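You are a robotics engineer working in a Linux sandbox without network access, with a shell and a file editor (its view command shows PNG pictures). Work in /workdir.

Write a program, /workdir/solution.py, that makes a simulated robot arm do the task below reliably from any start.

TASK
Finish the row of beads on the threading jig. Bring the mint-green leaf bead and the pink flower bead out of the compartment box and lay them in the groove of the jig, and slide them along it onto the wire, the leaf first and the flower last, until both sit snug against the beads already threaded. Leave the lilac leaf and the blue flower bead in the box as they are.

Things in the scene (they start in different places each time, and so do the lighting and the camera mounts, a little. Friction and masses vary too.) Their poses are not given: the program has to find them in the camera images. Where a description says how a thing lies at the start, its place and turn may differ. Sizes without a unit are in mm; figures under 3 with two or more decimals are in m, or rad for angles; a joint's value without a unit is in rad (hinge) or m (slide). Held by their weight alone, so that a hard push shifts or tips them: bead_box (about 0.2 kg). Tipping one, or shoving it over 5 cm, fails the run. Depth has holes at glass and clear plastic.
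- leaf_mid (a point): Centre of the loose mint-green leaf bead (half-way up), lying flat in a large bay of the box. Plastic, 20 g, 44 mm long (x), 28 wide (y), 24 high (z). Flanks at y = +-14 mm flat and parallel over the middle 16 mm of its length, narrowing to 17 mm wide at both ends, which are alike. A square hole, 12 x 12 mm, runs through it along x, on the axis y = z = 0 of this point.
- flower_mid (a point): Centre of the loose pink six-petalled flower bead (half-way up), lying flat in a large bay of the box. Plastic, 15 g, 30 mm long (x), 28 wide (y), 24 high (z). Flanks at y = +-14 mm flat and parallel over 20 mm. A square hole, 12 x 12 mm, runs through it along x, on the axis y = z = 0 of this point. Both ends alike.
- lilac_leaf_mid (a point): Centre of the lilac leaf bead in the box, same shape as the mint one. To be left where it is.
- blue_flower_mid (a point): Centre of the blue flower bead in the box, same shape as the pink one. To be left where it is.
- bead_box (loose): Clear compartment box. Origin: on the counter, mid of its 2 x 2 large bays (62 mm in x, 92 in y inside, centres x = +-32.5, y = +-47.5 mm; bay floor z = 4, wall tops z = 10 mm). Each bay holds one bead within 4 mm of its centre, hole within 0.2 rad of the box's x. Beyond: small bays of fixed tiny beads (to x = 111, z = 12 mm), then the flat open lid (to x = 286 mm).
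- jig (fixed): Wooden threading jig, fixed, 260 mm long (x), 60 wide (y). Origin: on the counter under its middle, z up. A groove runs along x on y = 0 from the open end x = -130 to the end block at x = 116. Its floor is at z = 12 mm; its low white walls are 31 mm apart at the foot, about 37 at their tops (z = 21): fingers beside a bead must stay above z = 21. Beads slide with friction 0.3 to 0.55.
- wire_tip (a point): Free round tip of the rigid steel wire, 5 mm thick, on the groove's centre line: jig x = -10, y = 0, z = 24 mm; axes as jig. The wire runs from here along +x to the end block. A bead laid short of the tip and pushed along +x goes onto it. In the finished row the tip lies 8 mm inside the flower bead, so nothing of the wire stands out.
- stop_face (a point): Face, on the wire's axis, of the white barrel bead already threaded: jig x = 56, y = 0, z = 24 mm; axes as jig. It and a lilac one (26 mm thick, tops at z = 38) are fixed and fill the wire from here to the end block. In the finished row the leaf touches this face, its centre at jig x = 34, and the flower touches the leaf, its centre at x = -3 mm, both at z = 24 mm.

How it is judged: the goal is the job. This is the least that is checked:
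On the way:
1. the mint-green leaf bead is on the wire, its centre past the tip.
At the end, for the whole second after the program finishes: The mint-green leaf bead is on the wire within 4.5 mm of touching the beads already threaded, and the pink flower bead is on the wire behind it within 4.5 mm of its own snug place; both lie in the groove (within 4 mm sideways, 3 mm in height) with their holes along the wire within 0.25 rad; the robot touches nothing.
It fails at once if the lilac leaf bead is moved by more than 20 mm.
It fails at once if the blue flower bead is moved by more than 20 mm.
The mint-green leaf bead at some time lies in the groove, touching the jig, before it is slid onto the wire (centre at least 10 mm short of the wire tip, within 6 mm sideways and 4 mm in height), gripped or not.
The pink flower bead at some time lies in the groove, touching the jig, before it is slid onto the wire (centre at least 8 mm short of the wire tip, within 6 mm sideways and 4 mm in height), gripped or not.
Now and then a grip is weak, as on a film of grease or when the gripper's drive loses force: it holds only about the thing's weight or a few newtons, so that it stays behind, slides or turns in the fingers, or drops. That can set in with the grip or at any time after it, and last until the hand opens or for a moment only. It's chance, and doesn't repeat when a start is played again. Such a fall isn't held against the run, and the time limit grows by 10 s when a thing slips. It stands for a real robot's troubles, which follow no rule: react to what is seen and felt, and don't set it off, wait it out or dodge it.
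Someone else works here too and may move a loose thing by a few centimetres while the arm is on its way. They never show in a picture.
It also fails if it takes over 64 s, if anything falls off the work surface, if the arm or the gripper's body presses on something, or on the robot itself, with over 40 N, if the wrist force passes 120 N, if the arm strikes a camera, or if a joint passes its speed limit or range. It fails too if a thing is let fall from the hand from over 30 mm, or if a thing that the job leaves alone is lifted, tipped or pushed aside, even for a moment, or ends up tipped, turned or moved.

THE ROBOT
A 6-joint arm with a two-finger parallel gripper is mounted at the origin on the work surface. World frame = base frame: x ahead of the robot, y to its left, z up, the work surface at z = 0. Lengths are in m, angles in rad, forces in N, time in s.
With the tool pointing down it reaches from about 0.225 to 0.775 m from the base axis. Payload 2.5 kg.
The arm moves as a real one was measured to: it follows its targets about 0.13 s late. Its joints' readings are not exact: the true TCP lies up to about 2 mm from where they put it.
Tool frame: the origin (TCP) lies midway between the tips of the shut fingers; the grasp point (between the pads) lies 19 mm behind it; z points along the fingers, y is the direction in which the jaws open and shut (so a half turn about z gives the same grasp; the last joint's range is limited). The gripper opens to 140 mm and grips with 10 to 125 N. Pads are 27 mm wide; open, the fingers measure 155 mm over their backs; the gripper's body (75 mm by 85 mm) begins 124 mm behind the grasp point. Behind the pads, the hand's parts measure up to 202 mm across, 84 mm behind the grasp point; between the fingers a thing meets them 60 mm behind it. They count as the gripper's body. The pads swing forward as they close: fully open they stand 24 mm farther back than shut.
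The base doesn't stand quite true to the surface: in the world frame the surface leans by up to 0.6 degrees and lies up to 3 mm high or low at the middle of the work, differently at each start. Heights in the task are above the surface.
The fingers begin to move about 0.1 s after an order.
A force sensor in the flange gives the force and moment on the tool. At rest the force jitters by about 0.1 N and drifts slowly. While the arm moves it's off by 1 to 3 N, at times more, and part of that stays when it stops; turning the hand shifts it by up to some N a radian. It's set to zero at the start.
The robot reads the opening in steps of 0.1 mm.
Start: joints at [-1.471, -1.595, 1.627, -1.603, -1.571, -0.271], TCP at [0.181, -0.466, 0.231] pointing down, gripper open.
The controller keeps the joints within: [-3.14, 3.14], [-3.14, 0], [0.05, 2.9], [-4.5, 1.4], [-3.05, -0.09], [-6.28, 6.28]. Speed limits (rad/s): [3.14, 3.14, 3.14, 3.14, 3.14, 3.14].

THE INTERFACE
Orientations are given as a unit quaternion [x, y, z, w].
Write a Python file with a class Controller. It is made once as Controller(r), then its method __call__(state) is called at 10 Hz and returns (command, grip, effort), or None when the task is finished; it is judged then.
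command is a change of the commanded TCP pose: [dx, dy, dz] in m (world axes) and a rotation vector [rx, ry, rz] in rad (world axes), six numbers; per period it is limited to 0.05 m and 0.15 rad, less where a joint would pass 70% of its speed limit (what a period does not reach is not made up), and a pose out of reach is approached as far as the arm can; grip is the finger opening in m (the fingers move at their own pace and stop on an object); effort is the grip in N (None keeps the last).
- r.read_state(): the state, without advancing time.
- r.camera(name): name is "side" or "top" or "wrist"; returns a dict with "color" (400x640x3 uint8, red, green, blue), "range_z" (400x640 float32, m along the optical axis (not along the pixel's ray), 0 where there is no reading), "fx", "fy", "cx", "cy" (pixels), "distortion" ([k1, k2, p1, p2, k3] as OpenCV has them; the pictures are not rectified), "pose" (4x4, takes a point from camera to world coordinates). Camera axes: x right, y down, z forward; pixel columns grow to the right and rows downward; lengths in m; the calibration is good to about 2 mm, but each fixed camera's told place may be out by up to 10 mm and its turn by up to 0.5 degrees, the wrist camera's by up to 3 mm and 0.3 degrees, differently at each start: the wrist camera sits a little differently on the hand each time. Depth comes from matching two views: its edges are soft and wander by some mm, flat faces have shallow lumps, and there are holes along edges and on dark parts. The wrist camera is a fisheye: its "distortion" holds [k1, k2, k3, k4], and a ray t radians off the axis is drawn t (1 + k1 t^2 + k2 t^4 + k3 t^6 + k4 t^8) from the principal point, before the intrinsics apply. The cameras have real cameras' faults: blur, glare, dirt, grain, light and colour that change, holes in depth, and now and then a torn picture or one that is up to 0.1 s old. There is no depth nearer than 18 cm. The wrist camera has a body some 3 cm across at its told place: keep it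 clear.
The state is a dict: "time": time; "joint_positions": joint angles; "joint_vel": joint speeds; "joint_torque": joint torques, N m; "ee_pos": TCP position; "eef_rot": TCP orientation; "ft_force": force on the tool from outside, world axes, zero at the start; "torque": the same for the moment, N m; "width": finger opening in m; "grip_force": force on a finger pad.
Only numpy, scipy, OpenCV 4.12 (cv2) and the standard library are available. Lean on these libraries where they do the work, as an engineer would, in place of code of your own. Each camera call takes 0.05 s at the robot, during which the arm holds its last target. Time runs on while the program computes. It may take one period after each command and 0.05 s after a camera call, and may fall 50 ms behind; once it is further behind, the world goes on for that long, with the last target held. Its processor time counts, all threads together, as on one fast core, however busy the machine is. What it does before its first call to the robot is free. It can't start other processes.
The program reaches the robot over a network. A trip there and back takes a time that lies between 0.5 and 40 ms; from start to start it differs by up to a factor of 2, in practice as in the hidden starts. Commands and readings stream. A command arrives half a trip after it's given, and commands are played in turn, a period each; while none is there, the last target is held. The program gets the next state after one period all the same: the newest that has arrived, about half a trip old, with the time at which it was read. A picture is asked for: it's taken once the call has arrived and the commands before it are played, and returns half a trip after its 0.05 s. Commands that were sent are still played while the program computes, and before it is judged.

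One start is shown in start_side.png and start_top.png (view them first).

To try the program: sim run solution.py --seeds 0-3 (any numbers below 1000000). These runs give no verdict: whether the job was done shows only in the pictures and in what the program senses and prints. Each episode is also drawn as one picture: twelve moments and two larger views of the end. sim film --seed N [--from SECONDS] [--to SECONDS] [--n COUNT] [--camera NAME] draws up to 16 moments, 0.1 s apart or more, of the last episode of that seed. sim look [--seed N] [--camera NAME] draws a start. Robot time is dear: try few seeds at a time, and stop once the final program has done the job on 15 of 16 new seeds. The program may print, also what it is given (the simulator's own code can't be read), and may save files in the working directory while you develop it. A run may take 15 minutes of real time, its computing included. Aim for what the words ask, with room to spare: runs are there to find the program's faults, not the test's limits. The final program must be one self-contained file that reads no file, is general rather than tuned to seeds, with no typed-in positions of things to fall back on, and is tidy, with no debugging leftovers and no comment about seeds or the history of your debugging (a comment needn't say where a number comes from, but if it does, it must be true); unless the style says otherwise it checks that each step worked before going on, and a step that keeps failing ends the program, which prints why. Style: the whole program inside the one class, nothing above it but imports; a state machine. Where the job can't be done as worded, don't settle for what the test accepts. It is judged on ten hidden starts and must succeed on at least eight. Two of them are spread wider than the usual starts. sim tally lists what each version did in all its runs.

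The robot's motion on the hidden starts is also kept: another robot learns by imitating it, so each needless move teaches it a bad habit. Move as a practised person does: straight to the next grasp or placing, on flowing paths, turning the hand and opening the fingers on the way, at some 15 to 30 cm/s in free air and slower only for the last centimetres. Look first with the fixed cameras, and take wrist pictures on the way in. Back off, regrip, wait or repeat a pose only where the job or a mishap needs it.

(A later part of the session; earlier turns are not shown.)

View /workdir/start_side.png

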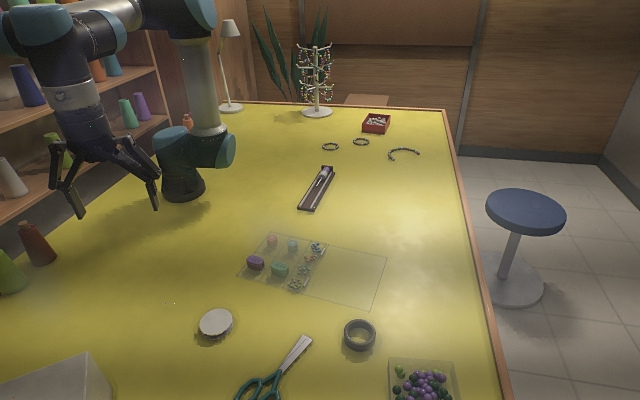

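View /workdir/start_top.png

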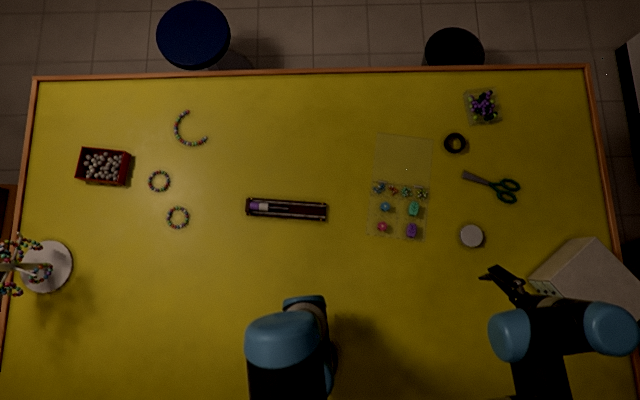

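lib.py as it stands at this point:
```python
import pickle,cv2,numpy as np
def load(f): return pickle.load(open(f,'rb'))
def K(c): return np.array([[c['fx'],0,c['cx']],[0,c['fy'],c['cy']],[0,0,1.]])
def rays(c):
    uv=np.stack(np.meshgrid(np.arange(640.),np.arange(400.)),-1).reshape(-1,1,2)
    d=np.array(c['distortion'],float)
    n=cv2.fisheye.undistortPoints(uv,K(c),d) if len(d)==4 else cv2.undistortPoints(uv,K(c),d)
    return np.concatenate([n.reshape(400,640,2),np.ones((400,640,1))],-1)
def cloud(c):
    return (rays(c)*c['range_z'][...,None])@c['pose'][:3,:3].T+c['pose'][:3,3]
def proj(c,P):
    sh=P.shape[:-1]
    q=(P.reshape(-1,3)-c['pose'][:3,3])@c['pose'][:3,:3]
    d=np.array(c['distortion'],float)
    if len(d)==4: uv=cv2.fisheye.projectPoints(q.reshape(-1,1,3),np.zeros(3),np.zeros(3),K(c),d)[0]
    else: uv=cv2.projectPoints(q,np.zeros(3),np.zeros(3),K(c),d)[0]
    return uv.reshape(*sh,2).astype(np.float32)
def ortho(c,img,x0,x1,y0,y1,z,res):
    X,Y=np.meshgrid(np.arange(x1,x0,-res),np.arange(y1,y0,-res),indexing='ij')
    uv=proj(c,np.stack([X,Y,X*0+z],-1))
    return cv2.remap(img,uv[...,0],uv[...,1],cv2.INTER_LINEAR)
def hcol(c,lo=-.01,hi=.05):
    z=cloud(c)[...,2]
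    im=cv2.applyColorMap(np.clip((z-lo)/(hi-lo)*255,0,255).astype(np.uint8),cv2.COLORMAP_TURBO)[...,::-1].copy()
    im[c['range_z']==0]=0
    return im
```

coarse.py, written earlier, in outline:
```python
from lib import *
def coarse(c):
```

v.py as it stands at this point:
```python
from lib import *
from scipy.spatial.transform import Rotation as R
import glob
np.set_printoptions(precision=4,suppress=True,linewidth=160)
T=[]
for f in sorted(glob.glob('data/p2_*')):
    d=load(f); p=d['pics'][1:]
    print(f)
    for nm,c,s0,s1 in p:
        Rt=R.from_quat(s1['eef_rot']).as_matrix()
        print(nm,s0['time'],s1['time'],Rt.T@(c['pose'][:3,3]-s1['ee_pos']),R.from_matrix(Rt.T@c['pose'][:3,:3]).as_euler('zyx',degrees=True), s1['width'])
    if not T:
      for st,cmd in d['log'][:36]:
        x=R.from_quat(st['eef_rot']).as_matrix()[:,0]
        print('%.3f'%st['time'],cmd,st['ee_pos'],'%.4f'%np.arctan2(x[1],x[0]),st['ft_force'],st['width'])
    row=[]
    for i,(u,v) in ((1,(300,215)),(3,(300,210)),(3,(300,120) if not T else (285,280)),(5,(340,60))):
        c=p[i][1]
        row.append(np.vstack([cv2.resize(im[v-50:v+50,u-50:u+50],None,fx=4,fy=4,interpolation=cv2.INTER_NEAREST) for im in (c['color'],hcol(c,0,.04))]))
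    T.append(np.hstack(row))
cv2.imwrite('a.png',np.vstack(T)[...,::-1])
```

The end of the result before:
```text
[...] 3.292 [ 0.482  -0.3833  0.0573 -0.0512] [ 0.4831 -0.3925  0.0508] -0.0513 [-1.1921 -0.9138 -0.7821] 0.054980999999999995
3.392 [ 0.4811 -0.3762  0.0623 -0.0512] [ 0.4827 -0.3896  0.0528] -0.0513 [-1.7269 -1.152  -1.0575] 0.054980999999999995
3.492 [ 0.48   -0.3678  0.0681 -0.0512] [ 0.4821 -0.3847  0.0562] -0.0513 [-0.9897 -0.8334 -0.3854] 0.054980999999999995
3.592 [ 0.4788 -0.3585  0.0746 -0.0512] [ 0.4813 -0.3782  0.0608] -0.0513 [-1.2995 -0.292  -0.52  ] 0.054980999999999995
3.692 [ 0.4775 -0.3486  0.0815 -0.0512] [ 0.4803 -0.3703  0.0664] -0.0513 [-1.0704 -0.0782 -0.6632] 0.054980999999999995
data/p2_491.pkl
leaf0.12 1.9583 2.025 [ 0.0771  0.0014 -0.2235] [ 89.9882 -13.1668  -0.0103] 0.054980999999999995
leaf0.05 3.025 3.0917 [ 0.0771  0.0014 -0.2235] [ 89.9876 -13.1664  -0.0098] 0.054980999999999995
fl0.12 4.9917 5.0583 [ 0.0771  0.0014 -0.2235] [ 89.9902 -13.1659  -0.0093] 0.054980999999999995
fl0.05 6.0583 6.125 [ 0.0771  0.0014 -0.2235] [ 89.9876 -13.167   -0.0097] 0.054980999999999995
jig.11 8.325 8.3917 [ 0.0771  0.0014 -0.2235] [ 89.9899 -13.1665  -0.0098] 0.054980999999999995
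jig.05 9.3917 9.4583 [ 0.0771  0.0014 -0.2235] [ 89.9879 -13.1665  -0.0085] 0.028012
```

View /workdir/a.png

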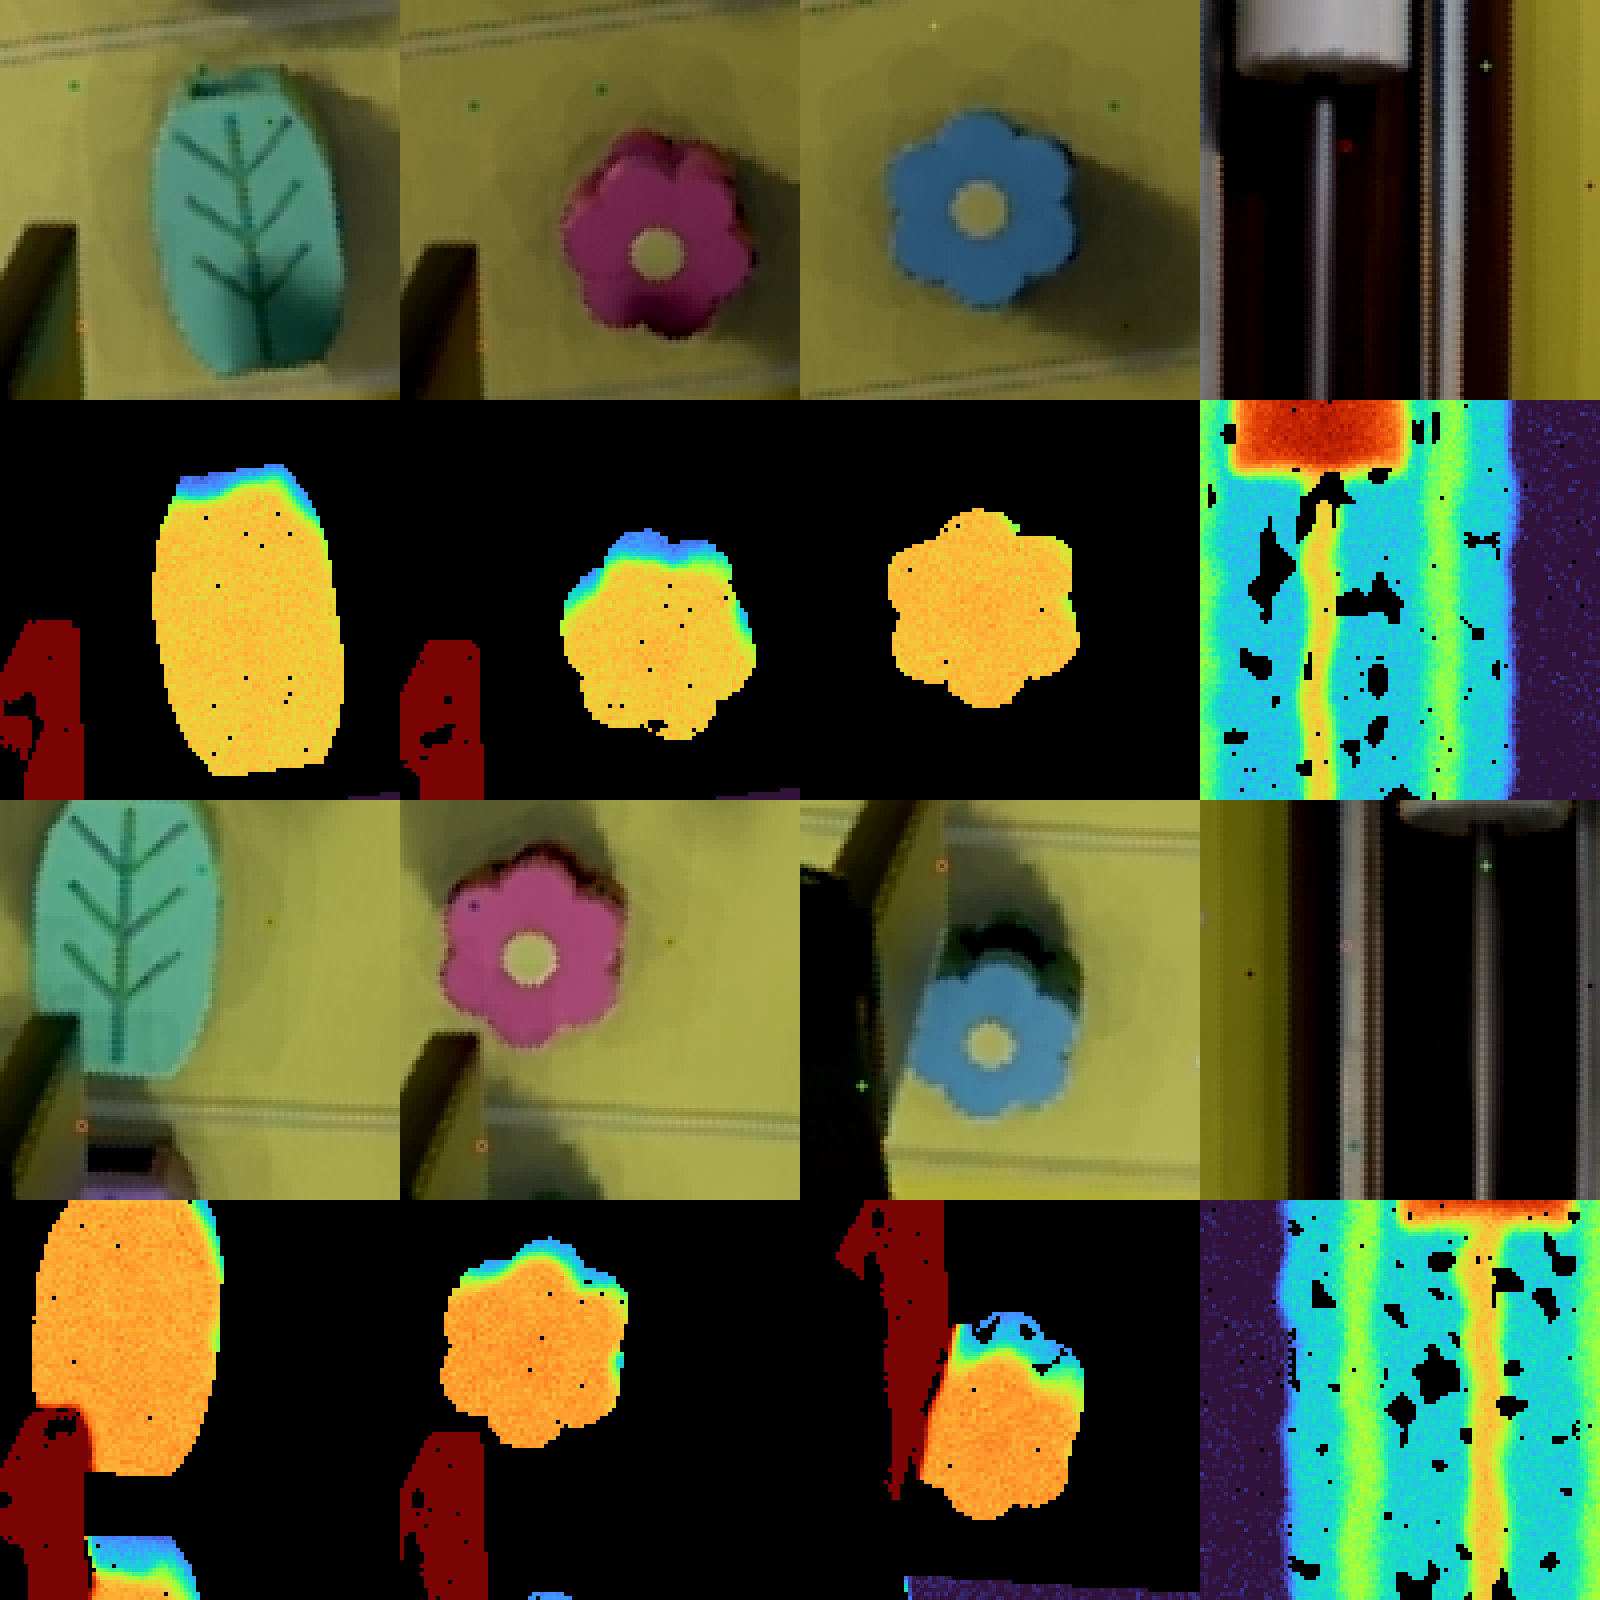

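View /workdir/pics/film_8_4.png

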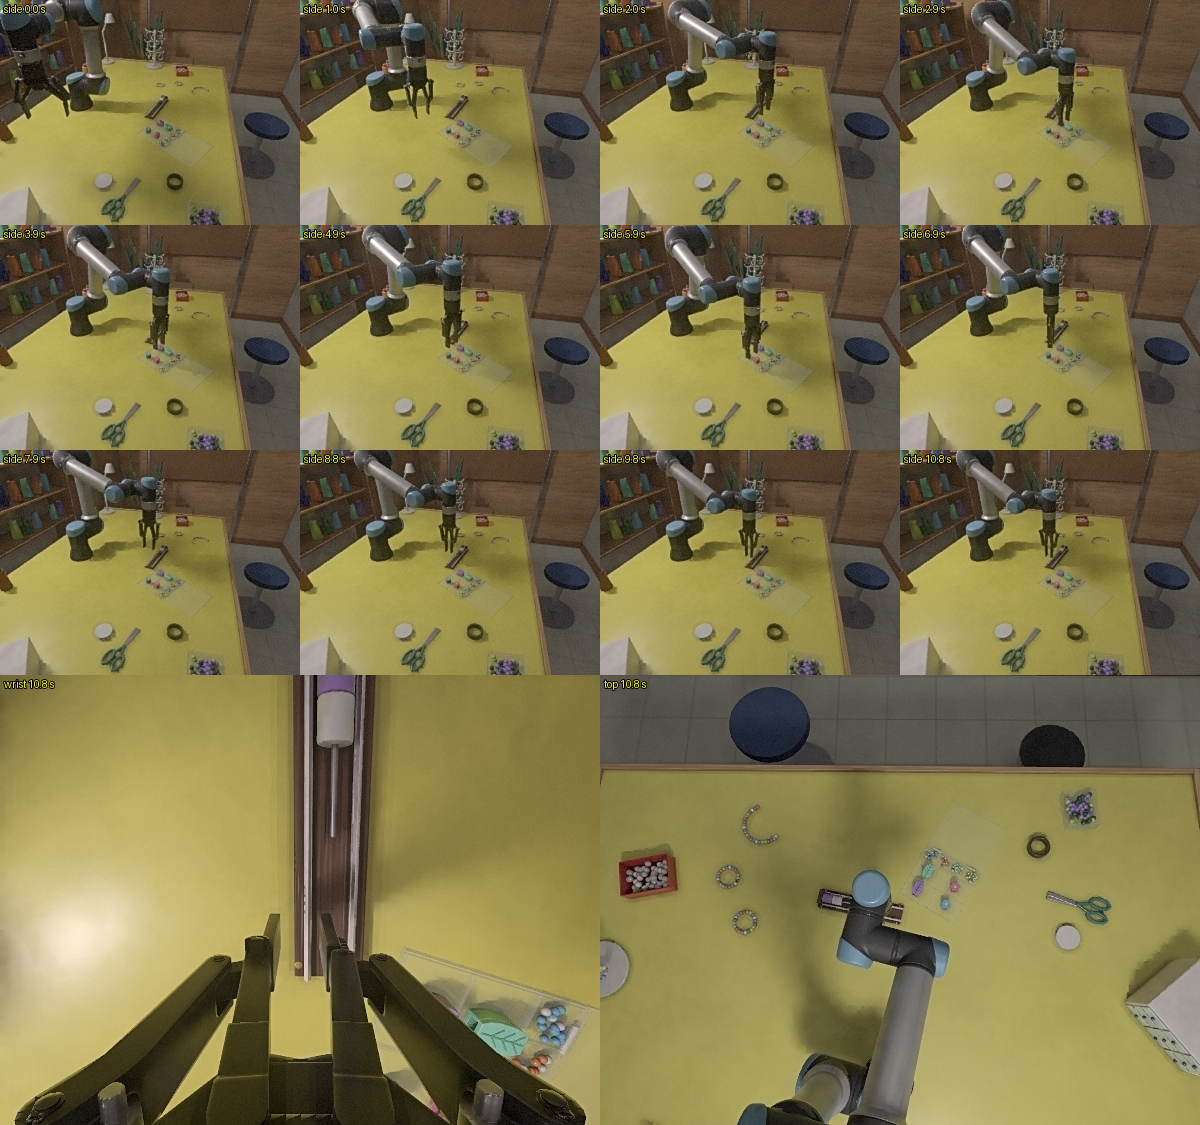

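```bash
cd /workdir; cat > v.py <<'E'
from lib import *
from coarse import *
from scipy.spatial.transform import Rotation as R
import glob
np.set_printoptions(precision=1,suppress=True,linewidth=220)
ims=[]
for f in sorted(glob.glob('data/p2_*')):
  d=load(f)
  for nm,c,s0,s1 in d['pics'][-2:]:
    P=cloud(c); ok=c['range_z']>0
    p=P[ok&(abs(P[...,2])<.02)][::20]; A=np.c_[p[:,:2],np.ones(len(p))]; w=np.ones(len(p),bool)
    for t in (.006,.004,.002,.002):
        pl=np.linalg.lstsq(A[w],p[w,2],rcond=None)[0]; w=abs(A@pl-p[:,2])<t
    H=P[...,2]-P[...,:2]@pl[:2]-pl[2]
    print(f,nm,pl*1000,np.std((A@pl-p[:,2])[w])*1000)
    m=(ok&(H>.006)&(H<.045)).astype(np.uint8); m[230:]=0
    n,l,s,_=cv2.connectedComponentsWithStats(m); k=l==1+np.argmax(s[1:,4])
    q=P[k][:,:2]; mu=q.mean(0); (x,y),(a,b),an=cv2.minAreaRect(q.astype(np.float32))
    if a<b: an+=90
    ax=np.array([np.cos(np.radians(an)),np.sin(np.radians(an))]); ax*=np.sign(ax[1]); ay=np.array([-ax[1],ax[0]])
    X=(P[...,:2]-[x,y])@ax; Y=(P[...,:2]-[x,y])@ay
    xs=np.percentile(X[ok&(H>.032)&(H<.04)&(abs(Y)<.01)&(X>0)],2); X=X-xs+.056
    for x0,x1 in((-.07,-.02),(0,.045),(.062,.075)):
        print([round(float(np.median(H[ok&(X>x0)&(X<x1)&(abs(Y-yy)<.0006)&(H<.045)]))*1000,1) for yy in np.arange(-.036,.0361,.002)])
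    print([(int(xx*1000),round(float(np.median(H[ok&(abs(X-xx)<.001)&(abs(Y)<.002)]))*1000,1)) for xx in np.r_[np.arange(-.14,-.12,.003),np.arange(-.016,-.003,.003),np.arange(.05,.07,.002)]])
    XX,YY=np.meshgrid(np.arange(.1,-.15,-.0004),np.arange(.045,-.045,-.0004),indexing='ij')
    W=np.array([x,y])+(XX+xs-.056)[...,None]*ax+YY[...,None]*ay
    uv=proj(c,np.dstack([W,W@pl[:2]+pl[2]+.021]))
    ims+= [cv2.remap(im,uv[...,0],uv[...,1],cv2.INTER_LINEAR) for im in (np.clip(c['color']*1.6,0,255).astype(np.uint8),hcol(c,0,.04))]
cv2.imwrite('a.png',np.hstack(ims)[...,::-1])
T=[]
for k in range(6):
    c=load(f'data/start_{k}.pkl')['wrist']
    T.append(np.vstack([cv2.resize(c['color'][210:270,u-25:u+25],None,fx=6,fy=6,interpolation=cv2.INTER_NEAREST) for u in (180,460)]))
cv2.imwrite('b.png',np.hstack(T)[...,::-1])
E
python3 v.py 2>/dev/null
```

View /workdir/a.png

View /workdir/b.png

```text
data/p2_450.pkl jig.11 [12.2  2.8 -7.3] 0.7431300515993394
[0.0, 0.2, 1.2, 6.1, 10.4, 11.8, 12.0, 12.7, 16.1, 19.0, 17.6, 12.6, 12.0, 12.0, 12.1, 12.0, 11.9, 11.8, 11.9, 11.9, 11.9, 12.0, 12.0, 11.8, 11.9, 12.3, 15.4, 18.6, 18.7, 14.2, 12.2, 11.9, 11.2, 7.5, 1.9, 0.1, -0.1]
[0.1, -0.1, 1.9, 6.7, 11.6, 12.1, 12.6, 15.6, 18.6, 19.2, 16.8, 12.7, 11.8, 11.8, 11.8, 11.8, 12.6, 19.8, 25.3, 22.0, 13.5, 11.9, 11.7, 12.0, 11.7, 12.3, 16.1, 19.3, 17.9, 14.4, 12.3, 12.2, 10.5, 5.2, 0.9, 0.4, 0.2]
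[-0.1, -0.2, 2.3, 7.8, 11.2, 11.9, 12.5, 14.5, 17.6, 19.1, 15.9, 15.6, 26.6, 32.4, 34.5, 35.9, 36.8, 37.3, 37.4, 37.5, 37.3, 35.9, 34.9, 33.1, 29.1, 19.3, 15.7, 19.6, 19.0, 14.5, 12.3, 11.4, 11.2, 7.6, 2.2, -0.6, -0.3]
[(-140, -0.6), (-137, 0.1), (-134, 4.1), (-131, 8.8), (-128, 11.2), (-125, 12.0), (-122, 11.6), (-16, 12.3), (-13, 12.6), (-10, 20.5), (-7, 24.3), (-4, 25.1), (50, 25.2), (52, 25.7), (54, 24.9), (56, 34.9), (58, 37.3), (60, 37.3), (62, 37.5), (64, 37.6), (66, 37.5), (68, 37.4), (70, 37.3)]
data/p2_450.pkl jig.05 [12.3  2.7 -7.2] 0.7028908578898184
[-0.0, -0.0, 1.9, 7.4, 11.4, 11.8, 12.1, 13.3, 17.5, 19.5, 17.4, 13.2, 11.9, 11.9, 11.9, 11.9, 11.9, 11.9, 12.0, 12.0, 12.0, 12.0, 11.8, 11.8, 11.8, 12.1, 14.9, 18.9, 19.6, 15.8, 12.5, 12.0, 11.7, 8.7, 2.7, 0.2, 0.0]
[0.1, 0.0, 1.0, 6.6, 11.5, 11.9, 12.1, 14.4, 18.9, 19.0, 15.3, 12.0, 11.8, 12.0, 11.7, 11.9, 12.8, 21.1, 25.9, 20.3, 12.3, 11.9, 11.7, 11.9, 12.0, 12.5, 16.8, 19.6, 18.8, 13.8, 12.0, 12.0, 11.2, 5.9, 1.4, -0.1, -0.3]
[0.2, 0.0, 0.9, 5.5, 11.3, 11.8, 12.5, 17.1, 19.8, 18.0, 14.5, 17.6, 27.2, 32.8, 34.5, 35.6, 36.7, 37.4, 37.3, 37.1, 37.1, 35.3, 34.1, 32.2, 26.7, 15.9, 16.6, 19.6, 18.5, 14.0, 12.2, 11.7, 10.7, 6.5, 1.3, -0.1, -0.2]
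[(-140, -0.0), (-137, 1.7), (-134, 6.0), (-131, 9.5), (-128, 11.6), (-125, 12.4), (-122, 11.8), (-16, 12.2), (-13, 12.0), (-10, 19.0), (-7, 24.9), (-4, 24.8), (50, 25.7), (52, 25.4), (54, 25.1), (56, 34.2), (58, 37.2), (60, 37.3), (62, 37.4), (64, 37.3), (66, 37.3), (68, 37.2), (70, 37.1)]
data/p2_491.pkl jig.11 [-2.2 -3.8  1.2] 0.7382101404818128
[0.2, 0.6, 2.5, 7.1, 10.6, 12.3, 12.7, 15.6, 18.5, 18.8, 15.7, 12.5, 11.9, 12.1, 11.8, 11.7, 11.9, 11.7, 12.1, 12.0, 11.9, 12.0, 12.0, 12.1, 12.2, 13.0, 15.7, 18.9, 19.2, 14.9, 12.2, 12.0, 11.2, 7.5, 2.0, 0.1, 0.0]
[-0.1, 0.0, 1.3, 4.7, 9.9, 11.5, 12.0, 13.6, 17.5, 19.2, 16.0, 12.3, 12.4, 11.8, 12.1, 12.1, 13.6, 20.5, 25.1, 18.1, 12.5, 11.9, 12.1, 12.1, 12.2, 12.6, 15.5, 19.0, 19.2, 15.4, 12.1, 11.8, 11.3, 6.6, 0.6, -0.3, -0.1]
[0.0, 0.2, 2.2, 5.2, 9.2, 11.6, 12.4, 15.0, 18.5, 19.8, 17.8, 17.3, 25.9, 32.4, 35.1, 36.6, 37.0, 37.6, 37.5, 36.9, 36.7, 35.9, 35.4, 34.3, 30.9, 15.6, 15.8, 19.2, 19.1, 14.2, 11.9, 11.8, 10.9, 7.4, 1.4, 0.3, 0.3]
[(-140, 0.0), (-137, 0.6), (-134, 2.7), (-131, 7.5), (-128, 12.1), (-125, 11.9), (-122, 12.1), (-16, 12.5), (-13, 12.8), (-10, 20.6), (-7, 24.4), (-4, 24.6), (50, 25.4), (52, 25.1), (54, 26.1), (56, 34.3), (58, 36.8), (60, 37.4), (62, 37.2), (64, 37.4), (66, 37.3), (68, 37.2), (70, 37.2)]
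data/p2_491.pkl jig.05 [-2.2 -4.   1.4] 0.701641658448353
[-0.2, 0.0, 1.8, 7.0, 11.0, 11.8, 12.1, 13.9, 17.5, 19.6, 17.2, 12.5, 12.0, 11.9, 11.9, 12.0, 12.1, 12.0, 12.0, 12.0, 12.1, 11.9, 12.0, 12.1, 12.1, 12.4, 15.2, 18.9, 19.6, 16.7, 12.5, 11.9, 11.8, 9.8, 3.0, 0.1, -0.1]
[-0.2, 0.1, 2.6, 8.1, 11.4, 11.8, 12.1, 13.3, 16.9, 19.5, 17.3, 12.8, 12.0, 12.0, 12.0, 12.3, 15.4, 22.0, 26.0, 24.0, 12.5, 12.0, 11.9, 11.9, 12.0, 12.3, 15.3, 18.8, 19.7, 16.7, 12.0, 11.8, 11.7, 8.5, 0.6, -0.1, -0.2]
[-0.3, 0.4, 2.4, 6.8, 10.8, 11.9, 12.1, 14.9, 18.9, 19.2, 17.2, 21.6, 26.7, 32.2, 34.7, 36.2, 35.6, 37.4, 37.2, 36.7, nan, 36.4, 36.0, 32.7, 27.6, 13.2, 16.6, 19.7, 19.3, 14.3, 12.1, 12.2, 11.8, 9.5, 1.2, -0.3, -0.1]
[(-140, nan), (-137, nan), (-134, nan), (-131, nan), (-128, nan), (-125, nan), (-122, nan), (-16, 11.8), (-13, 12.6), (-10, 23.2), (-7, 25.4), (-4, 25.9), (50, 25.7), (52, 25.2), (54, 25.8), (56, 31.7), (58, 37.4), (60, 37.3), (62, 37.1), (64, nan), (66, nan), (68, nan), (70, nan)]
```

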